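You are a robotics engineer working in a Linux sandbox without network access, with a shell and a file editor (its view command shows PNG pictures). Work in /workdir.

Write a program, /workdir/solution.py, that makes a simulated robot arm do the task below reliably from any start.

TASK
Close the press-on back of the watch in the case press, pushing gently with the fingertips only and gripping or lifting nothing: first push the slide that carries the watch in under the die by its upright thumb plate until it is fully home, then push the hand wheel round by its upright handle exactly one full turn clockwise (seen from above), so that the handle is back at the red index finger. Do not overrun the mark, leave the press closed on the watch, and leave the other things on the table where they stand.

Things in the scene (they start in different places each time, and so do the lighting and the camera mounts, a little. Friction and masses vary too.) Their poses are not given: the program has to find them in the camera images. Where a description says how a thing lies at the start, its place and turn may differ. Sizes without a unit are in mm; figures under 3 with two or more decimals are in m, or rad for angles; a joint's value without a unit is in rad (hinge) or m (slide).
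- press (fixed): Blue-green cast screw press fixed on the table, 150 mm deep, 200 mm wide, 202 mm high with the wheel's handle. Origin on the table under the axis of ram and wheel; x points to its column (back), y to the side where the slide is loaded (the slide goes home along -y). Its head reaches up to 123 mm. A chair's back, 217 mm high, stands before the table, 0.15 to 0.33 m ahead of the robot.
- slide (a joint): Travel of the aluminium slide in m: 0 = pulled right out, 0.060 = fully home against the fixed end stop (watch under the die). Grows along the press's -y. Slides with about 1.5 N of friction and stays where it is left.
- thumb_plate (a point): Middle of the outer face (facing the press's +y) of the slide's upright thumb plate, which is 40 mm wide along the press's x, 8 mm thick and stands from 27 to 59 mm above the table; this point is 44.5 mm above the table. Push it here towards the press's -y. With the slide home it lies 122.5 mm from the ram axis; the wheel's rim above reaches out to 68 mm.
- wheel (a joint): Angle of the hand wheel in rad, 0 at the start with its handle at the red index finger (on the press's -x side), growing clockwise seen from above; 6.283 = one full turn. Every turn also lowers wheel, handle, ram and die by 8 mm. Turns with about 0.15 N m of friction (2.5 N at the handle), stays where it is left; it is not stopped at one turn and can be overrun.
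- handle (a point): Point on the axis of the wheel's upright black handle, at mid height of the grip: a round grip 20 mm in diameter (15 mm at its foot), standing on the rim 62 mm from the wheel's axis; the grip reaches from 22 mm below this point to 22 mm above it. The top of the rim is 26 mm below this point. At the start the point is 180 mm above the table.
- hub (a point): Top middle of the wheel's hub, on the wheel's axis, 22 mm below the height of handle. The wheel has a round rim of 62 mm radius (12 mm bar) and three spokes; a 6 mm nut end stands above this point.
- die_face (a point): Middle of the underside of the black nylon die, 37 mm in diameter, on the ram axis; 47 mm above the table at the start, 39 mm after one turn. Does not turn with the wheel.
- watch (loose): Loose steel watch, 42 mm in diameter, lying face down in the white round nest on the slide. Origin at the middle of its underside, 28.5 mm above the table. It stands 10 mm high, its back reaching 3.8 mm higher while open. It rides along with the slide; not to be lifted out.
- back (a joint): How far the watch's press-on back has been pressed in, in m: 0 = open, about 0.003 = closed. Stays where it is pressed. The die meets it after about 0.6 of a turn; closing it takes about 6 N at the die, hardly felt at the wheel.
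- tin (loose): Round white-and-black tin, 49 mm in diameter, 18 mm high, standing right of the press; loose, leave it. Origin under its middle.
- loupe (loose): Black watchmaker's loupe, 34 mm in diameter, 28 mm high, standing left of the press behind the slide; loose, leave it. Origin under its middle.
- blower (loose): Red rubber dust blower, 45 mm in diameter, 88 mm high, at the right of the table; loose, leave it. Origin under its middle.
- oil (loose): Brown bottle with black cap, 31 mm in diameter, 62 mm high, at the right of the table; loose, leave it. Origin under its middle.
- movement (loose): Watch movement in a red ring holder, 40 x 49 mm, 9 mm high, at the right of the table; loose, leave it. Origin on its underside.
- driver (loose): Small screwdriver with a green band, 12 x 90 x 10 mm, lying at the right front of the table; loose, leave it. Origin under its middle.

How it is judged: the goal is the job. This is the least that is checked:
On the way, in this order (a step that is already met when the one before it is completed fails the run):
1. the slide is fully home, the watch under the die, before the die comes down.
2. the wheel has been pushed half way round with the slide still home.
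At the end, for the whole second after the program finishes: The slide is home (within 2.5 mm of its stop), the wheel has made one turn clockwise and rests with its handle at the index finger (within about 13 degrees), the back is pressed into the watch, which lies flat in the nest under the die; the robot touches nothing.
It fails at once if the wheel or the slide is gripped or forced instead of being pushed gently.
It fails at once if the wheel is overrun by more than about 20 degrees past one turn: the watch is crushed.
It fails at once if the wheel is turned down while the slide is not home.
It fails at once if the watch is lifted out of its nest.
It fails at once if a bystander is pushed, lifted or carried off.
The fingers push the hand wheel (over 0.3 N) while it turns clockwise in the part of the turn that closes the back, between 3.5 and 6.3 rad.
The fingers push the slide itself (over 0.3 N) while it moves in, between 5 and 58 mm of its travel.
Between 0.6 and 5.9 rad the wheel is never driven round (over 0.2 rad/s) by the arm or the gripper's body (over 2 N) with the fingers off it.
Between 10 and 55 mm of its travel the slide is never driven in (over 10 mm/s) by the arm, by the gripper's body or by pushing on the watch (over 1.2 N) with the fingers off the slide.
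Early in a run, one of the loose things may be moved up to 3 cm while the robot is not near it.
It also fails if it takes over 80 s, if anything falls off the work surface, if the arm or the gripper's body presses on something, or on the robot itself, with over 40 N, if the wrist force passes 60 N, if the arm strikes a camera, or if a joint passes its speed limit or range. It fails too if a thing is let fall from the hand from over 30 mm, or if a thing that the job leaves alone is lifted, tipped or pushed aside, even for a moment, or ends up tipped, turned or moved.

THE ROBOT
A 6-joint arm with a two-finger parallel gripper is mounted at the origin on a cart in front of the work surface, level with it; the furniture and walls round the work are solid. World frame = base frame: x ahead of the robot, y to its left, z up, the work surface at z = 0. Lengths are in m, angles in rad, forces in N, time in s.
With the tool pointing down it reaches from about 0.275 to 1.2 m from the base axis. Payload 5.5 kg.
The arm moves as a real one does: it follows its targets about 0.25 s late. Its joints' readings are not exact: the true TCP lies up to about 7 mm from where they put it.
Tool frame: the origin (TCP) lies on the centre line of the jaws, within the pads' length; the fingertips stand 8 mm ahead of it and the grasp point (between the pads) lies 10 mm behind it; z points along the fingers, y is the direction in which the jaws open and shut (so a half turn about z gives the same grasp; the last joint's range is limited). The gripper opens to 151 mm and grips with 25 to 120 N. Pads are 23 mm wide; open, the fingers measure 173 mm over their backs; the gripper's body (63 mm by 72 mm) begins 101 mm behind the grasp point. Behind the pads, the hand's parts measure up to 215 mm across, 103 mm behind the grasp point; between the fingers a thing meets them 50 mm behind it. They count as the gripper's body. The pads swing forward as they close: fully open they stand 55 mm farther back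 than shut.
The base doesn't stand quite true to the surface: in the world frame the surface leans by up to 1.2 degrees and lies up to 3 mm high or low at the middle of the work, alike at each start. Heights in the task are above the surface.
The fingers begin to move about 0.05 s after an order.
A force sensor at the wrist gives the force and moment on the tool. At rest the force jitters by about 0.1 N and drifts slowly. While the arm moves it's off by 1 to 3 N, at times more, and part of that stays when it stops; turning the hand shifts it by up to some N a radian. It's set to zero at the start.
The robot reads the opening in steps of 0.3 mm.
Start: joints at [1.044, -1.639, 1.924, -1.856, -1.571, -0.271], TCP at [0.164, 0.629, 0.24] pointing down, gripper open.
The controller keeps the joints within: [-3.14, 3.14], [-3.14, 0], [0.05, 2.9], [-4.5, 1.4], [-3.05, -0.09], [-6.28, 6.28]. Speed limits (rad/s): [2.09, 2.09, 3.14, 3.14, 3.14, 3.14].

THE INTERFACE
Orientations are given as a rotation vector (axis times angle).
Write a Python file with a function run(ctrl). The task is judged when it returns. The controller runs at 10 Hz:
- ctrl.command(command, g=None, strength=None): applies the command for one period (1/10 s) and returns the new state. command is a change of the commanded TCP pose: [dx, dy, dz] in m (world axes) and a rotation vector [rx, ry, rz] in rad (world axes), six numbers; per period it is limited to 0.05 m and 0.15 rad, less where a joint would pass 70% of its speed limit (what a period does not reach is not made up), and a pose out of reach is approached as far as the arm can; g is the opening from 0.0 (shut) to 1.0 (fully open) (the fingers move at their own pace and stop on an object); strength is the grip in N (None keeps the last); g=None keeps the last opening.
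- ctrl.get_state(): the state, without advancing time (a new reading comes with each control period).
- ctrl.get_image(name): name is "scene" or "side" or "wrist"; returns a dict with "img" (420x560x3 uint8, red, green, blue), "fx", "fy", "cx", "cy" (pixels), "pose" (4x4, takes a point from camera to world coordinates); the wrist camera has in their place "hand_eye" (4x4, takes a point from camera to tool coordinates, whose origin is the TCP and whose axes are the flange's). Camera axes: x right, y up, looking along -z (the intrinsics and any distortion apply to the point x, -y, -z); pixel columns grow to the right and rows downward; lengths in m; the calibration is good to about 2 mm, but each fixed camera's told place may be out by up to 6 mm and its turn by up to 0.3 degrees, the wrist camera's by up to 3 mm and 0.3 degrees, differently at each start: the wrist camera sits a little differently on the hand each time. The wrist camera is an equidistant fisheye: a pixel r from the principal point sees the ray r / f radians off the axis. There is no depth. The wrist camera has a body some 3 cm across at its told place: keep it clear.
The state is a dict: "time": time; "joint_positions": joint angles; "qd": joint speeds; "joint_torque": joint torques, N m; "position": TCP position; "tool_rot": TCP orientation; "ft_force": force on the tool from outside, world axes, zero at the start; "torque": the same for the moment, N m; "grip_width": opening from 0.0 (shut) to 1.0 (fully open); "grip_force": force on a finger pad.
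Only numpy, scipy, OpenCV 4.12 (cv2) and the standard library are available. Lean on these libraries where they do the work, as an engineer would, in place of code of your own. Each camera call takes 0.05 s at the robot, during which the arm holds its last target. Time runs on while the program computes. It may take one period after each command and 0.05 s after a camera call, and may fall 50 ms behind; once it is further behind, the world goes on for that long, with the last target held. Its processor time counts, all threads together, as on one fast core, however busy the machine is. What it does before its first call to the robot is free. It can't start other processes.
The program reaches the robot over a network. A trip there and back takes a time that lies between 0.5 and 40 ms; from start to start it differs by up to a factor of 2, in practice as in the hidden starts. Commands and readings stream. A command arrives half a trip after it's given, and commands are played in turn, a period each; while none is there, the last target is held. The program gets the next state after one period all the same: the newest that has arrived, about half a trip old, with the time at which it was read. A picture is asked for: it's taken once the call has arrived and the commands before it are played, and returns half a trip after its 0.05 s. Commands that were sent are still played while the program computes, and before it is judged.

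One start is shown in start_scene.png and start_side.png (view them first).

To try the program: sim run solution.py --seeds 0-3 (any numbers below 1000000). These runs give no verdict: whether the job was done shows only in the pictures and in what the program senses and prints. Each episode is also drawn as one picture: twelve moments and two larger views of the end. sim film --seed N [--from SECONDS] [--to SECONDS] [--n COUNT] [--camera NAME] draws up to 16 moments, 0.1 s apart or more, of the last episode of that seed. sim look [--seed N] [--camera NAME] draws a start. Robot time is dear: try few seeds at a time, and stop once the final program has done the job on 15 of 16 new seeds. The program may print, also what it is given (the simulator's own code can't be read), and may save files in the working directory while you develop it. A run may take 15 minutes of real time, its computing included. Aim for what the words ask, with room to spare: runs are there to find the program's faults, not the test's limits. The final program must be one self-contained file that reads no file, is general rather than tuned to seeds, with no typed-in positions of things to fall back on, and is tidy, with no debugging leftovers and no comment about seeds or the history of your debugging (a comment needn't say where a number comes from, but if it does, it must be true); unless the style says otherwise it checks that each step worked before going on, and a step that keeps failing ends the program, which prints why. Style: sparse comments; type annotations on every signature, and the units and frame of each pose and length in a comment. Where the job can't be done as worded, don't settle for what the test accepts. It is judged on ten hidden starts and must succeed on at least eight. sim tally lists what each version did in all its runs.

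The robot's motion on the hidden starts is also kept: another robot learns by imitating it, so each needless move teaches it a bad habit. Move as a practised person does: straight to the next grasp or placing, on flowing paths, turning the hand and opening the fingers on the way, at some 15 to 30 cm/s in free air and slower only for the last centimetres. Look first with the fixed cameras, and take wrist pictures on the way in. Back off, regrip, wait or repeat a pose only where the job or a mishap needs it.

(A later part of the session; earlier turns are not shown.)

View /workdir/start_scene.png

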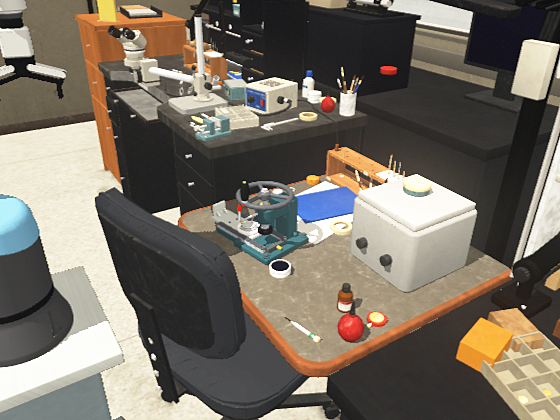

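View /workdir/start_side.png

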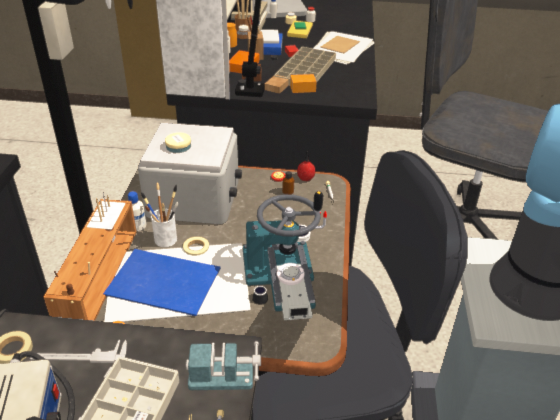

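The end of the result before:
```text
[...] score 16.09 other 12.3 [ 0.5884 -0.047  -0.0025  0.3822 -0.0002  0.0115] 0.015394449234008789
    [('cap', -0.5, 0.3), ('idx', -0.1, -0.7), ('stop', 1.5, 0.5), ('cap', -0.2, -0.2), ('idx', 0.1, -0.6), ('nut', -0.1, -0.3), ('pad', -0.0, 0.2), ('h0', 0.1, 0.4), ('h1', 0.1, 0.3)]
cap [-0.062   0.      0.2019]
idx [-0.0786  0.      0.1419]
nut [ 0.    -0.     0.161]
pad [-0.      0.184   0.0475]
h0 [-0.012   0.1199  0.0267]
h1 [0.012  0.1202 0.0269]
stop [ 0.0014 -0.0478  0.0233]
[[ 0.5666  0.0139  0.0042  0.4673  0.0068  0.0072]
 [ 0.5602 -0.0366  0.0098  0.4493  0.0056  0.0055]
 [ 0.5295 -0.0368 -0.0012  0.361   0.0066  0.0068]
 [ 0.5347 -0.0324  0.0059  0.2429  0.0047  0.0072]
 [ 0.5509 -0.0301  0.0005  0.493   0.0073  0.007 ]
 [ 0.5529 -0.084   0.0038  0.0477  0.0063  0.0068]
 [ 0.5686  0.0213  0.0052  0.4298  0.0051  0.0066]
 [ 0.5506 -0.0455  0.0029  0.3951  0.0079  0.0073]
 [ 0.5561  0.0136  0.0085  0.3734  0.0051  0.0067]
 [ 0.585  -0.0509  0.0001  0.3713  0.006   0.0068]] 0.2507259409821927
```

```bash
cd /workdir; cat > solution.py <<'E'
"""Close a watch back in the case press: push the slide home, then push the wheel one turn.

Lengths are in m, angles in rad, forces in N. The press frame has its origin on the table under
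the ram, x towards the column, y towards the loading side and z up. A press pose is
(x, y, z, rotation vector) in the world frame. The hand always points down with its fingers shut
and pushes with the back of one fingertip.
"""
from __future__ import annotations

from dataclasses import dataclass, replace
from typing import Any, Sequence

import cv2
import numpy as np
from scipy.interpolate import BSpline
from scipy.optimize import least_squares
from scipy.spatial.transform import Rotation

Array = np.ndarray

PERIOD = 0.1  # s
TURN = 2 * np.pi
ATTEMPTS = 3

# m, press frame
PLATE_OUT_Y = 0.1825
SLIDE_TRAVEL = 0.060
HANDLE_ORBIT = 0.062
HANDLE_RADIUS = 0.010
SCREW_PITCH = 0.008
SLIDE_PUSH_Z = 0.049  # TCP height
HANDLE_PUSH_Z = 0.190  # TCP height before the wheel has come down
CLEAR_Z = 0.245  # TCP height that clears the handle

FINGER_BACK = 0.0105  # m from the TCP to the back of a shut finger, along the tool's y

FREE_SPEED = 0.28  # m/s
TOUCH_SPEED = 0.03  # m/s
PUSH_SPEED = 0.065  # m/s
CREEP_SPEED = 0.007  # m/s
ACCELERATION = 0.4  # m/s^2
SPIN_SPEED = 1.15  # rad/s

STOP_FORCE = 3.0  # N above the sliding force: the slide is on its stop
GENTLE_FORCE = 12.0  # N, never pushed beyond
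ANGLE_TOLERANCE = np.radians(7)


class StepFailed(Exception):
    """A step cannot be completed; the message says why."""


@dataclass(frozen=True)
class Mark:
    """A small spot on the press that stands out from its surroundings."""
    colour: str
    point: tuple[float, float, float]  # m, press frame
    size: float  # m across


CAP = Mark("brass", (-HANDLE_ORBIT, 0.0, 0.202), 0.008)
INDEX = Mark("red", (-0.079, 0.0, 0.142), 0.010)
NUT = Mark("light", (0.0, 0.0, 0.161), 0.012)
STOP_SCREW = Mark("brass", (0.001, -0.048, 0.023), 0.010)
PLATE_PAD = Mark("dark", (0.0, 0.184, 0.047), 0.022)
HOLES = (Mark("dark", (-0.012, 0.120, 0.027), 0.005), Mark("dark", (0.012, 0.120, 0.027), 0.005))
FIXED_CAMERA_MARKS = {"scene": (CAP, INDEX, STOP_SCREW), "side": (CAP, INDEX, NUT, PLATE_PAD, *HOLES)}

# Larger areas of one colour (m, press frame): the casting, the slide, the handle and the die.
AREAS = (
    ("teal", (0.075, 0.0, 0.08)), ("teal", (0.075, 0.0, 0.04)),
    ("teal", (0.04, 0.0, 0.10)), ("teal", (0.0, 0.0, 0.095)),
    ("light", (0.0, 0.14, 0.027)), ("light", (0.0, 0.10, 0.027)), ("light", (0.0, 0.06, 0.04)),
    ("dark", (-HANDLE_ORBIT, 0.0, 0.183)), ("dark", (0.0, 0.0, 0.05)),
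)


@dataclass(eq=False)
class View:
    """A picture and the camera that took it."""
    name: str
    image: Array
    focal: Array  # px
    centre: Array  # px
    pose: Array  # 4x4, camera to world, m
    hidden: tuple[float, float, float] = (0.0, 0.0, np.inf)  # px: left, right and top of the hand

    def project(self, points: Array) -> Array:
        """Pixels of points (m, world frame)."""
        local = (points - self.pose[:3, 3]) @ self.pose[:3, :3] * (1, -1, -1)
        across, depth = local[..., :2], local[..., 2:]
        if self.name != "wrist":
            return self.centre + self.focal * across / depth
        radius = np.maximum(np.linalg.norm(across, axis=-1, keepdims=True), 1e-9)
        return self.centre + self.focal * across / radius * np.arctan2(radius, depth)

    def scale(self, point: Array) -> float:
        """Pixels per m at a point (m, world frame)."""
        return float(self.focal[0] / np.linalg.norm(point - self.pose[:3, 3]))

    def shows(self, pixel: Array) -> bool:
        height, width = self.image.shape[:2]
        left, right, top = self.hidden
        behind_hand = left < pixel[0] < right and pixel[1] > top
        return 8 < pixel[0] < width - 8 and 8 < pixel[1] < height - 8 and not behind_hand


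Sightings = dict[Mark, Array]  # px


def to_world(press: Array, points: Any) -> Array:
    """Points (m) from the press frame to the world frame."""
    return np.asarray(points) @ cv2.Rodrigues(press[3:6])[0].T + press[:3]


def to_press(press: Array, points: Any) -> Array:
    """Points (m) from the world frame to the press frame."""
    return (np.asarray(points) - press[:3]) @ cv2.Rodrigues(press[3:6])[0]


def colour_map(image: Array, colour: str) -> Array:
    red, green, blue = cv2.split(image.astype(np.float32))
    if colour == "red":
        return (red - np.maximum(green, blue)) / (red + 30)
    if colour == "brass":
        return 1.5 * (np.minimum(red, green) - blue) / (green + 60)
    if colour == "teal":
        return 3 * (np.minimum(green, blue) - red - np.abs(green - blue)) / (green + 30)
    return np.log((red + green + blue) / 3 + 30) * (1 if colour == "light" else -1)


def spot_map(image: Array, colour: str, size: float) -> Array:
    """How strongly each pixel belongs to a spot of this colour, about size px across."""
    width = 2 * int(0.75 * size + 1) + 1
    smooth = cv2.GaussianBlur(colour_map(image, colour), (0, 0), max(0.6, size / 8))
    return cv2.morphologyEx(smooth, cv2.MORPH_TOPHAT, np.ones((width, width), np.uint8))


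def search_press(views: Sequence[View]) -> Array:
    """Rough press pose (world frame): the place and turn ahead of the robot that best fit its colours."""
    step = 0.004  # m
    xs, ys = np.arange(0.2, 1.0, step), np.arange(-0.5, 0.5, step)  # m, world frame
    ground = np.stack(np.meshgrid(xs, ys), axis=-1)
    middle = np.array([xs.mean(), ys.mean(), 0.0])

    def from_above(view: View, evidence: Array, height: float) -> Array:
        """The evidence on a level plane at this height (m, world frame)."""
        pixels = view.project(np.dstack([ground, np.full(ground.shape[:2], height)]))
        return cv2.remap(evidence, pixels.astype(np.float32), None, cv2.INTER_LINEAR)

    layers: dict[tuple[float, float, float], Array] = {}
    for view in views:
        light = colour_map(view.image, "light")
        light -= cv2.blur(light, (61, 61))
        areas = {"teal": colour_map(view.image, "teal"), "light": light, "dark": -light}
        evidence = [(point, np.clip(areas[colour], 0, 0.7)) for colour, point in AREAS]
        for mark in FIXED_CAMERA_MARKS[view.name]:
            if mark not in HOLES:
                spots = spot_map(view.image, mark.colour, mark.size * view.scale(middle))
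                evidence.append((mark.point, cv2.dilate(np.minimum(2 * spots, 1), np.ones((5, 5)))))
        for point, image in evidence:
            layer = from_above(view, cv2.GaussianBlur(image, (0, 0), 1.5), point[2])
            layers[point] = layers.get(point, 0) + layer

    candidates = []
    for yaw in np.radians(np.arange(-180, 180, 3)):
        cells = np.rint(Rotation.from_euler("z", yaw).apply(list(layers)) / step).astype(int)
        total = sum(np.roll(layer, (-row, -column), axis=(0, 1))
                    for layer, (column, row, _) in zip(layers.values(), cells))
        _, score, _, (column, row) = cv2.minMaxLoc(total)
        candidates.append((score, xs[column], ys[row], yaw))
    _, x, y, yaw = max(candidates)
    return np.array([x, y, 0.0, 0.0, 0.0, yaw])


def find_marks(view: View, press: Array, marks: Sequence[Mark], slack: float, play: float) -> Sightings:
    """Find marks near where a press pose puts them: all may be off by slack, and each by play more (m)."""
    points = to_world(press, [mark.point for mark in marks])
    scale = view.scale(points.mean(axis=0))
    shared, own = int(slack * scale) + 1, int(play * scale) + 1  # px
    votes = np.zeros((2 * shared + 1, 2 * shared + 1), np.float32)
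    patches = []
    for mark, point, pixel in zip(marks, points, view.project(points)):
        if not view.shows(pixel):
            continue
        size = mark.size * view.scale(point)
        half = shared + own + int(2 * size) + 3
        patch = cv2.getRectSubPix(view.image, (2 * half + 1, 2 * half + 1), tuple(pixel.tolist()))
        spots = spot_map(patch, mark.colour, size)
        patches.append((mark, pixel - half, spots, half, size))
        vote = np.minimum(cv2.GaussianBlur(spots, (0, 0), max(size / 4, 0.5)), 0.4)
        vote = cv2.GaussianBlur(cv2.dilate(vote, np.ones((own + 1 | 1, own + 1 | 1))), (0, 0), own / 2)
        votes += vote[half - shared:half + shared + 1, half - shared:half + shared + 1]
    shift = np.array(cv2.minMaxLoc(votes)[3]) - shared

    found = {}
    for mark, corner, spots, half, size in patches:
        left, top = half + shift - own
        _, peak, _, (column, row) = cv2.minMaxLoc(spots[top:top + 2 * own + 1, left:left + 2 * own + 1])
        _, labels, stats, _ = cv2.connectedComponentsWithStats((spots > 0.5 * peak).astype(np.uint8))
        label = labels[top + row, left + column]
        if peak > 0.15 and stats[label, 2:4].max() < 1.8 * size + 2:
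            moments = cv2.moments((spots - 0.4 * peak) * (labels == label))
            found[mark] = corner + np.array([moments["m10"], moments["m01"]]) / moments["m00"]
    return found


class PressTracker:
    """The press pose that best explains every sighting so far; the wrist camera counts most."""

    def __init__(self, views: Sequence[View]) -> None:
        self.pose = search_press(views)  # world frame
        self.sightings: dict[View, Sightings] = {}
        self.camera_error: dict[str, Array] = {}  # m, world frame
        for play in (0.008, 0.005):
            for view in views:
                self.sightings[view] = find_marks(view, self.pose, FIXED_CAMERA_MARKS[view.name], 0.012, play)
            agreeing = self.fit()
        if agreeing < 6:
            raise StepFailed("the press was not recognised in the fixed cameras")

    def fit(self) -> int:
        """Refit the pose; returns how many sightings agree with it."""
        groups = [(view, np.array([mark.point for mark in seen]), np.array(list(seen.values())))
                  for view, seen in self.sightings.items() if seen]
        if not groups:
            return 0

        def misses(unknowns: Array) -> Array:
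            """Pixel error of each sighting, for a press pose followed by each view's place error."""
            return np.vstack([view.project(to_world(unknowns, points) + error) - pixels
                              for (view, points, pixels), error in zip(groups, unknowns[6:].reshape(-1, 3))])

        spread = np.r_[0.01, 0.01, np.repeat([0.0015 if view.name == "wrist" else 0.006 for view, _, _ in groups], 3)]

        def residuals(unknowns: Array) -> Array:
            return np.r_[misses(unknowns).ravel() / 0.7, np.r_[unknowns[3:5], unknowns[6:]] / spread]

        start = np.r_[self.pose, np.zeros(3 * len(groups))]
        best = least_squares(residuals, start, loss="soft_l1", x_scale=0.01, ftol=1e-3, max_nfev=12).x
        self.pose = best[:6]
        self.camera_error = {view.name: error for (view, _, _), error in zip(groups, best[6:].reshape(-1, 3))}
        return int(np.sum(np.linalg.norm(misses(best), axis=1) < 2))

    def refine(self, view: View, marks: Sequence[Mark]) -> None:
        seen = find_marks(view, self.pose, marks, 0.014, 0.004)
        if len(seen) >= 2:
            self.sightings[view] = seen
            self.fit()

    def slide_gap(self, view: View) -> float | None:
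        """How far the slide is short of home (m), or None if its holes are not seen."""
        at_home = [replace(hole, point=(hole.point[0], hole.point[1] - SLIDE_TRAVEL, hole.point[2])) for hole in HOLES]
        seen = find_marks(view, self.pose, at_home, 0.008, 0.002)
        if len(seen) < len(HOLES):
            return None
        points = np.array([hole.point for hole in seen])
        expected = view.project(to_world(self.pose, points))
        per_mm = view.project(to_world(self.pose, points + (0, 0.001, 0))) - expected
        return float(0.001 * np.sum((list(seen.values()) - expected) * per_mm) / np.sum(per_mm ** 2))

    def wheel_angle(self, views: Sequence[View]) -> float | None:
        """Where on its helix the handle's cap is seen (rad); its height tells one turn from none."""
        angles = np.arange(-0.3, TURN + 0.6, 0.005)
        helix = to_world(self.pose, np.column_stack([
            -HANDLE_ORBIT * np.cos(angles), HANDLE_ORBIT * np.sin(angles), CAP.point[2] - SCREW_PITCH * angles / TURN]))
        evidence = []
        for view in views:
            size = CAP.size * view.scale(helix[-1])
            spots = cv2.GaussianBlur(spot_map(view.image, CAP.colour, size), (0, 0), size / 4)
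            pixels = view.project(helix + self.camera_error.get(view.name, 0)).astype(np.float32)
            evidence.append(cv2.remap(spots, pixels[None], None, cv2.INTER_LINEAR)[0])
        votes = np.sqrt(evidence)
        best = np.argmax(votes.sum(axis=0))
        return float(angles[best]) if np.sum(votes[:, best] > 0.3) >= 2 else None


# A waypoint is (x, y, z, heading, speed): the TCP in m and the direction of the tool's x in rad,
# both in the press frame, and the greatest speed there in m/s. A plan is one waypoint per period.

def curve(controls: Sequence[Sequence[float]]) -> Array:
    """Close-set waypoints on the smooth curve that these waypoints pull into shape."""
    knots = np.r_[0, 0, np.linspace(0, 1, len(controls) - 1), 1, 1]
    return BSpline(knots, np.array(controls), 2)(np.linspace(0, 1, 300))


def timed(path: Array, end_speed: float = 0.0) -> Array:
    """The plan that runs along close-set waypoints from rest to end_speed (m/s)."""
    steps = np.diff(path, axis=0)
    lengths = np.maximum(np.linalg.norm(steps[:, :3], axis=1), 1e-7)
    speeds = path[:, 4].copy()
    spinning = np.flatnonzero(np.abs(steps[:, 3]) > 1e-6)
    speeds[spinning] = np.minimum(speeds[spinning], SPIN_SPEED * lengths[spinning] / np.abs(steps[spinning, 3]))
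    speeds[0], speeds[-1] = 0.0, end_speed
    gain = 2 * ACCELERATION * np.r_[0, np.cumsum(lengths)]
    speeding_up = np.minimum.accumulate(speeds ** 2 - gain) + gain
    slowing_down = np.minimum.accumulate((speeds ** 2 + gain)[::-1])[::-1] - gain
    speeds = np.sqrt(np.maximum(np.minimum(speeding_up, slowing_down), 1e-8))
    times = np.r_[0, np.cumsum(2 * lengths / (speeds[:-1] + speeds[1:]))]
    ticks = np.linspace(0, times[-1], int(np.ceil(times[-1] / PERIOD)) + 1)[1:]
    return np.column_stack([np.interp(ticks, times, column) for column in path.T])


def behind_handle(angle: float, speed: float, z: float | None = None) -> Array:
    """The waypoint at which a finger's back lies flat on the handle at this wheel angle (z in m, press frame)."""
    outward, forward = np.array([-np.cos(angle), np.sin(angle)]), np.array([np.sin(angle), np.cos(angle)])
    x, y = HANDLE_ORBIT * outward - (HANDLE_RADIUS + FINGER_BACK) * forward
    return np.array([x, y, HANDLE_PUSH_Z - SCREW_PITCH * angle / TURN if z is None else z, np.pi - angle, speed])


class Robot:
    """Moves the shut, downward-pointing hand in the press frame and takes the pictures."""

    def __init__(self, ctrl: Any) -> None:
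        self.ctrl = ctrl
        self.state = ctrl.get_state()
        self.press = PressTracker([self.look(name) for name in FIXED_CAMERA_MARKS])
        self.frame = self.press.pose.copy()  # press pose steered by, eased towards the tracker's
        tool_x = Rotation.from_rotvec(self.state["tool_rot"]).apply((1, 0, 0))
        self.target = np.r_[self.state["position"], np.arctan2(tool_x[1], tool_x[0])]  # m and rad, world frame

    def look(self, name: str) -> View:
        before = self.state
        shot = self.ctrl.get_image(name)
        self.state = self.ctrl.get_state()
        view = View(name, shot["img"], np.array([shot["fx"], shot["fy"]]), np.array([shot["cx"], shot["cy"]]),
                    np.array(shot["hand_eye" if name == "wrist" else "pose"]))
        if name == "wrist":
            outline = view.project(np.array([(0.012, -0.045, 0.008), (0.012, 0.075, 0.008), (0.015, 0.0, 0.008)]))
            view.hidden = (outline[0, 0], outline[1, 0], outline[2, 1])
            view.pose = tool_at_exposure(before, self.state) @ view.pose
        return view

    def here(self, speed: float) -> Array:
        """The waypoint last commanded."""
        return np.r_[to_press(self.frame, self.target[:3]), self.target[3] - self.frame[5], speed]

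    def tcp(self) -> Array:
        """Measured TCP (m, press frame)."""
        return to_press(self.frame, self.state["position"])

    def force(self) -> Array:
        """Force on the tool (N, press axes)."""
        return Rotation.from_rotvec(self.frame[3:]).inv().apply(self.state["ft_force"])

    def step(self, waypoint: Array) -> None:
        self.frame += 0.4 * (self.press.pose - self.frame)
        target = np.r_[to_world(self.frame, waypoint[:3]), waypoint[3] + self.frame[5]]
        change = target - self.target
        self.state = self.ctrl.command([*change[:3], 0.0, 0.0, change[3]], g=0.0, strength=25.0)
        self.target = target

    def follow(self, plan: Array) -> bool:
        """Follow a plan; False if it was given up because the hand met too much force."""
        for waypoint in plan:
            self.step(waypoint)
            if np.linalg.norm(self.force()) > GENTLE_FORCE:
                self.step(np.r_[self.tcp(), waypoint[3:]])
                return False
        return True

    def leave(self, plan: Array) -> None:
        """Follow a plan that leads away from contact."""
        for waypoint in plan:
            self.step(waypoint)


def tool_at_exposure(before: dict[str, Any], after: dict[str, Any]) -> Array:
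    """Tool pose (4x4, m, world frame) for a picture taken between two readings."""
    share = 1.0
    first, last = Rotation.from_rotvec(before["tool_rot"]), Rotation.from_rotvec(after["tool_rot"])
    pose = np.eye(4)
    pose[:3, :3] = (Rotation.from_rotvec(share * (last * first.inv()).as_rotvec()) * first).as_matrix()
    pose[:3, 3] = (1 - share) * np.array(before["position"]) + share * np.array(after["position"])
    return pose


def split_at(plan: Array, *conditions: Array) -> list[Array]:
    """Cut a plan where each condition on its waypoints first holds."""
    return np.split(plan, np.maximum.accumulate([np.argmax(condition) for condition in conditions]))


def push_slide(robot: Robot) -> bool:
    """Come down outside the thumb plate and push it in; True if the stop was felt where it belongs."""
    touch_y = PLATE_OUT_Y + FINGER_BACK  # m, press frame
    home_y = touch_y - SLIDE_TRAVEL
    start = robot.here(FREE_SPEED)
    plan = timed(curve([
        start,
        (0.0, touch_y + 0.025, start[2], np.pi, FREE_SPEED),
        (0.0, touch_y + 0.025, 0.11, np.pi, 0.22),
        (0.0, touch_y + 0.022, SLIDE_PUSH_Z, np.pi, 0.06),
        (0.0, touch_y + 0.004, SLIDE_PUSH_Z, np.pi, TOUCH_SPEED),
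        (0.0, touch_y - 0.012, SLIDE_PUSH_Z, np.pi, TOUCH_SPEED),
        (0.0, touch_y - 0.030, SLIDE_PUSH_Z, np.pi, PUSH_SPEED),
        (0.0, home_y + 0.006, SLIDE_PUSH_Z, np.pi, TOUCH_SPEED),
        (0.0, home_y + 0.003, SLIDE_PUSH_Z, np.pi, CREEP_SPEED),
    ]), CREEP_SPEED)
    high, lower, push = split_at(plan, plan[:, 2] < 0.17, plan[:, 2] < 0.07)
    for leg in (high, lower):
        if not robot.follow(leg):
            raise StepFailed("the hand met something on its way to the slide")
        robot.press.refine(robot.look("wrist"), (CAP, INDEX, NUT, *HOLES))
    if not robot.follow(push[:-8]):
        return False

    creep_ys = np.arange(home_y + 0.003, home_y - 0.010, -CREEP_SPEED * PERIOD)[1:]
    sliding = []
    for waypoint in [*push[-8:], *(np.array([0.0, y, SLIDE_PUSH_Z, np.pi, CREEP_SPEED]) for y in creep_ys)]:
        sliding.append(robot.force()[1])
        robot.step(waypoint)
        if len(sliding) > 3 and robot.force()[1] > min(np.median(sliding) + STOP_FORCE, GENTLE_FORCE):
            return abs(robot.tcp()[1] - home_y) < 0.007
    return False


def turn_wheel(robot: Robot) -> None:
    pass


def run(ctrl: Any) -> None:
    cv2.setNumThreads(1)
    robot = Robot(ctrl)
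    print(robot.press.pose)
    print(push_slide(robot), robot.tcp(), robot.press.pose)
    x,y,z,h,_=robot.here(0)
    plan=timed(np.vstack([curve([(x,y,z,h,.06),(x,y+.015,z,h,.08),(x,y+.015,0.13,h,FREE_SPEED),(x,y+.01,CLEAR_Z,h,FREE_SPEED),
        (-.055,0.02,CLEAR_Z,h,FREE_SPEED),behind_handle(-.35,.12,CLEAR_Z),behind_handle(-.35,.07),behind_handle(-.15,TOUCH_SPEED)])[:-1],
        [behind_handle(a,np.interp(a,[.1,.6,TURN-.5,TURN],[TOUCH_SPEED,.075,.075,.015])) for a in np.linspace(-.15,TURN,300)]]))
    a,b,c,d=split_at(plan,plan[:,2]>.14,plan[:,1]<.07,plan[:,1]<-.03)
    robot.leave(a); print('gap',robot.press.slide_gap(robot.look("wrist")))
    for leg in (b,c):
        print(robot.follow(leg)); robot.press.refine(robot.look("wrist"), (CAP, INDEX, NUT)); print(robot.press.pose)
    print(robot.follow(d))
    p=d[-1]
    robot.leave([p,p,p])
    robot.leave(timed(curve([robot.here(.05),behind_handle(TURN-.2,.06),behind_handle(TURN-.2,.2,CLEAR_Z)])))
    print('angle',np.degrees(robot.press.wheel_angle([robot.look(n) for n in ("side","scene","wrist")])))
E
cat > rec.txt <<'E'

_run=run
class Rec:
    def __init__(s,c): s.c=c;s.ev=[]
    def command(s,cmd,g=None,strength=None):
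        st=s.c.command(cmd,g=g,strength=strength);s.ev.append(('cmd',np.array(cmd),st));return st
    def get_state(s):
        st=s.c.get_state();s.ev.append(('state',None,st));return st
    def get_image(s,n):
        im=s.c.get_image(n);s.ev.append(('img',n,im));return im
def run(ctrl):
    import pickle
    np.set_printoptions(precision=4,suppress=True,linewidth=200)
    r=Rec(ctrl)
    try:_run(r)
    finally:
        k=[e for e in r.ev if e[0]=='img'][0][2]['pose'][:2,3]
        n='/workdir/logs/%d_%d.pkl'%(k[0]*1e4,-k[1]*1e4);print(n)
        pickle.dump(r.ev,open(n,'wb'))
E
mkdir -p logs; cat > dry.py <<'E'
# offline: real first pictures, lagging arm, no contact; checks paths
import pickle,glob,numpy as np,solution as S
from scipy.spatial.transform import Rotation as R
np.set_printoptions(precision=4,suppress=True,linewidth=200)
d=pickle.load(open(glob.glob('data/s1_*')[0],'rb'))
class C:
    def __init__(s):
        s.t=0;s.c=np.r_[d['state']['position'],1.315];s.a=s.c.copy();s.b=s.c.copy();s.log=[];s.P=S.PressTracker([S.View(n,d[n]['img'],np.array([d[n]['fx']]*2),np.array([d[n]['cx'],d[n]['cy']]),d[n]['pose']) for n in('scene','side')]).pose
    def get_state(s):
        q=S.to_press(s.P,s.b[:3]);f=max(0,.133-q[1])*5e3*(q[2]<.06)
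        return dict(time=s.t,position=s.b[:3].copy(),tool_rot=(R.from_euler('z',s.b[3])*R.from_euler('x',np.pi)).as_rotvec(),ft_force=R.from_rotvec(s.P[3:]).apply([0,f,0]))
    def get_image(s,n): return {**d[n],'img':d[n]['img']*(n!='wrist')}
    def command(s,c,g=None,strength=None):
        for i in range(10):
            s.c+=np.array(c)[[0,1,2,5]]/10;s.a+=(s.c-s.a)*.15;s.b+=(s.a-s.b)*.07
        s.t+=.1;print(round(s.t,1),S.to_press(s.P,s.b[:3]),round(s.b[3]-s.P[5],2),'v',round(np.linalg.norm(c[:3])*10,3),round(c[5]*10,2));return s.get_state()
S.run(C())
E
python3 dry.py 2>&1 | awk 'NR<125 || NR>165'
```

```text
[ 0.5566 -0.0328  0.0016  0.0025  0.0069  0.4628]
0.1 [-0.0568  0.767   0.235 ] 0.86 v 0.07 0.29
0.2 [-0.0564  0.7636  0.235 ] 0.87 v 0.07 0.29
0.3 [-0.0559  0.7585  0.235 ] 0.89 v 0.07 0.29
0.4 [-0.0552  0.7519  0.235 ] 0.92 v 0.107 0.44
0.5 [-0.0543  0.7427  0.235 ] 0.96 v 0.169 0.7
0.6 [-0.0529  0.7296  0.2349] 1.01 v 0.214 0.89
0.7 [-0.0511  0.7124  0.2348] 1.08 v 0.249 1.03
0.8 [-0.049   0.6914  0.2346] 1.17 v 0.271 1.12
0.9 [-0.0465  0.6676  0.2344] 1.27 v 0.273 1.13
1.0 [-0.0439  0.6421  0.234 ] 1.38 v 0.273 1.13
1.1 [-0.0411  0.6158  0.2335] 1.49 v 0.273 1.13
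1.2 [-0.0384  0.5891  0.2329] 1.6 v 0.273 1.13
1.3 [-0.0356  0.5621  0.2321] 1.71 v 0.273 1.13
1.4 [-0.0328  0.535   0.2312] 1.82 v 0.273 1.13
1.5 [-0.03    0.5079  0.2301] 1.93 v 0.272 1.13
1.6 [-0.0272  0.4809  0.2288] 2.05 v 0.272 1.12
1.7 [-0.0244  0.4538  0.2273] 2.16 v 0.271 1.12
1.8 [-0.0216  0.4269  0.2255] 2.27 v 0.27 1.11
1.9 [-0.0188  0.4001  0.2233] 2.38 v 0.268 1.1
2.0 [-0.0161  0.3735  0.2208] 2.49 v 0.267 1.1
2.1 [-0.0133  0.347   0.2177] 2.6 v 0.265 1.08
2.2 [-0.0106  0.3208  0.2139] 2.71 v 0.263 1.06
2.3 [-0.008   0.295   0.2091] 2.82 v 0.26 1.03
2.4 [-0.0054  0.27    0.2024] 2.92 v 0.254 0.92
2.5 [-0.0032  0.2485  0.1919] 3.01 v 0.236 0.28
2.6 [-0.0016  0.2339  0.1761] 3.08 v 0.234 0.0
2.7 [-0.0008  0.2259  0.157 ] 3.11 v 0.215 -0.0
2.8 [-0.0004  0.2216  0.1369] 3.13 v 0.191 0.0
2.9 [-0.0002  0.2193  0.1174] 3.13 v 0.162 0.0
3.0 [-0.0001  0.2179  0.0998] 3.14 v 0.129 -0.0
3.1 [-0.      0.2167  0.0846] 3.14 v 0.099 0.0
3.2 [-0.      0.2152  0.0723] 3.14 v 0.074 0.0
3.3 [-0.      0.2131  0.0628] 3.14 v 0.054 -0.0
3.4 [-0.      0.2102  0.0564] 3.14 v 0.044 0.0
3.5 [-0.      0.2067  0.0527] 3.14 v 0.038 0.0
3.6 [-0.      0.2031  0.0508] 3.14 v 0.034 -0.0
3.7 [-0.      0.1996  0.0499] 3.14 v 0.031 0.0
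3.8 [-0.      0.1962  0.0494] 3.14 v 0.03 0.0
3.9 [-0.      0.1931  0.0492] 3.14 v 0.03 0.0
4.0 [-0.      0.19    0.0491] 3.14 v 0.03 0.0
4.1 [-0.      0.1869  0.049 ] 3.14 v 0.032 -0.0
4.2 [-0.      0.1837  0.049 ] 3.14 v 0.036 0.0
4.3 [-0.      0.1803  0.049 ] 3.14 v 0.041 0.0
4.4 [-0.      0.1765  0.049 ] 3.14 v 0.048 -0.0
4.5 [-0.      0.1722  0.049 ] 3.14 v 0.054 0.0
4.6 [-0.      0.1674  0.049 ] 3.14 v 0.055 0.0
4.7 [-0.      0.1623  0.049 ] 3.14 v 0.051 0.0
4.8 [-0.      0.1572  0.049 ] 3.14 v 0.045 0.0
4.9 [-0.      0.1525  0.049 ] 3.14 v 0.038 0.0
5.0 [-0.      0.1482  0.049 ] 3.14 v 0.031 0.0
5.1 [-0.      0.1445  0.049 ] 3.14 v 0.024 0.0
5.2 [-0.      0.1416  0.049 ] 3.14 v 0.016 -0.0
5.3 [-0.      0.1393  0.049 ] 3.14 v 0.01 0.0
5.4 [-0.      0.1376  0.049 ] 3.14 v 0.007 0.0
5.5 [-0.      0.1364  0.049 ] 3.14 v 0.007 0.0
5.6 [-0.      0.1355  0.049 ] 3.14 v 0.007 0.0
5.7 [-0.      0.1346  0.049 ] 3.14 v 0.007 0.0
5.8 [-0.      0.1339  0.049 ] 3.14 v 0.007 0.0
5.9 [-0.      0.1332  0.049 ] 3.14 v 0.007 0.0
6.0 [-0.      0.1324  0.049 ] 3.14 v 0.007 0.0
6.1 [-0.      0.1317  0.049 ] 3.14 v 0.007 0.0
True [-0.      0.1317  0.049 ] [ 0.5566 -0.0328  0.0016  0.0025  0.0069  0.4628]
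6.2 [-0.      0.1314  0.049 ] 3.14 v 0.02 0.0
6.3 [-0.      0.1325  0.0495] 3.14 v 0.058 0.0
6.4 [-0.      0.1351  0.0516] 3.14 v 0.087 -0.0
6.5 [0.     0.1384 0.0565] 3.14 v 0.115 0.0
6.6 [0.     0.1412 0.0647] 3.14 v 0.149 0.0
6.7 [0.     0.1432 0.0764] 3.14 v 0.188 0.0
6.8 [0.     0.1442 0.0919] 3.14 v 0.227 -0.0
gap None
6.9 [0.     0.1445 0.111 ] 3.14 v 0.257 0.0
7.0 [0.     0.1443 0.1334] 3.14 v 0.273 -0.0
7.1 [-0.0001  0.1434  0.1581] 3.14 v 0.276 0.0
7.2 [-0.0013  0.14    0.1835] 3.14 v 0.274 -0.0
7.3 [-0.005   0.131   0.2065] 3.14 v 0.275 0.0
7.4 [-0.0116  0.1158  0.2236] 3.14 v 0.277 0.0
True
[ 0.5566 -0.0328  0.0016  0.0025  0.0069  0.4628]
7.5 [-0.0204  0.0959  0.234 ] 3.14 v 0.276 0.1
7.6 [-0.0299  0.0733  0.2396] 3.15 v 0.266 0.33
7.7 [-0.0386  0.0496  0.2424] 3.17 v 0.239 0.63
7.8 [-0.0451  0.0264  0.2437] 3.22 v 0.199 0.98
True
[ 0.5566 -0.0328  0.0016  0.0025  0.0069  0.4628]
7.9 [-0.0488  0.0053  0.2436] 3.29 v 0.159 0.88
8.0 [-0.0503 -0.0123  0.2409] 3.36 v 0.123 0.45
8.1 [-0.0509 -0.0248  0.2352] 3.42 v 0.103 0.13
8.2 [-0.0511 -0.0324  0.2275] 3.45 v 0.092 -0.03
8.3 [-0.0513 -0.0363  0.2191] 3.47 v 0.082 -0.17
8.4 [-0.0517 -0.0377  0.211 ] 3.47 v 0.07 -0.35
8.5 [-0.0526 -0.0374  0.2037] 3.45 v 0.056 -0.54
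8.6 [-0.054  -0.0358  0.1981] 3.41 v 0.042 -0.59
8.7 [-0.0556 -0.0334  0.1944] 3.37 v 0.032 -0.48
8.8 [-0.0572 -0.0309  0.1923] 3.32 v 0.03 -0.45
8.9 [-0.0586 -0.0282  0.1912] 3.27 v 0.03 -0.45
9.0 [-0.0599 -0.0255  0.1906] 3.23 v 0.03 -0.45
9.1 [-0.061  -0.0228  0.1903] 3.18 v 0.03 -0.45
9.2 [-0.062  -0.02    0.1901] 3.13 v 0.03 -0.46
9.3 [-0.0628 -0.0171  0.19  ] 3.09 v 0.031 -0.48
9.4 [-0.0636 -0.0141  0.1899] 3.04 v 0.036 -0.55
9.5 [-0.0642 -0.0108  0.1898] 2.99 v 0.041 -0.63
9.6 [-0.0647 -0.007   0.1897] 2.93 v 0.047 -0.72
9.7 [-0.0649 -0.0027  0.1897] 2.86 v 0.054 -0.83
9.8 [-0.0649  0.0021  0.1896] 2.79 v 0.062 -0.95
9.9 [-0.0643  0.0077  0.1894] 2.7 v 0.071 -1.08
10.0 [-0.0632  0.0138  0.1893] 2.61 v 0.074 -1.14
10.1 [-0.0612  0.0203  0.1892] 2.5 v 0.074 -1.14
10.2 [-0.0586  0.0268  0.189 ] 2.39 v 0.074 -1.14
10.3 [-0.0552  0.0331  0.1889] 2.28 v 0.074 -1.14
10.4 [-0.0511  0.0391  0.1888] 2.17 v 0.074 -1.14
10.5 [-0.0463  0.0446  0.1886] 2.06 v 0.074 -1.14
10.6 [-0.0409  0.0496  0.1885] 1.94 v 0.074 -1.14
10.7 [-0.0351  0.0539  0.1883] 1.83 v 0.074 -1.14
10.8 [-0.0287  0.0575  0.1882] 1.72 v 0.074 -1.14
10.9 [-0.022   0.0604  0.188 ] 1.6 v 0.074 -1.14
11.0 [-0.015   0.0625  0.1879] 1.49 v 0.074 -1.14
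11.1 [-0.0078  0.0638  0.1878] 1.37 v 0.074 -1.14
11.2 [-0.0005  0.0643  0.1876] 1.26 v 0.074 -1.14
11.3 [0.0068 0.0639 0.1875] 1.15 v 0.074 -1.14
11.4 [0.014  0.0627 0.1873] 1.03 v 0.074 -1.14
11.5 [0.021  0.0608 0.1872] 0.92 v 0.074 -1.14
11.6 [0.0278 0.058  0.187 ] 0.81 v 0.074 -1.14
11.7 [0.0342 0.0545 0.1869] 0.69 v 0.074 -1.14
15.8 [-0.0618 -0.0209  0.182 ] -3.14 v 0.016 0.25
15.9 [-0.0614 -0.0218  0.1826] -3.12 v 0.046 0.54
16.0 [-0.0606 -0.0236  0.1844] -3.09 v 0.061 0.41
16.1 [-0.0597 -0.0256  0.1881] -3.06 v 0.076 0.3
16.2 [-0.0589 -0.0276  0.1937] -3.02 v 0.094 0.22
16.3 [-0.0581 -0.0292  0.2013] -3.0 v 0.115 0.16
16.4 [-0.0576 -0.0304  0.2106] -2.97 v 0.115 0.08
16.5 [-0.0572 -0.0313  0.2205] -2.96 v 0.082 0.03
16.6 [-0.0569 -0.0318  0.2294] -2.95 v 0.049 0.01
16.7 [-0.0568 -0.0321  0.2361] -2.95 v 0.017 0.0
angle -0.8594366926962197
```

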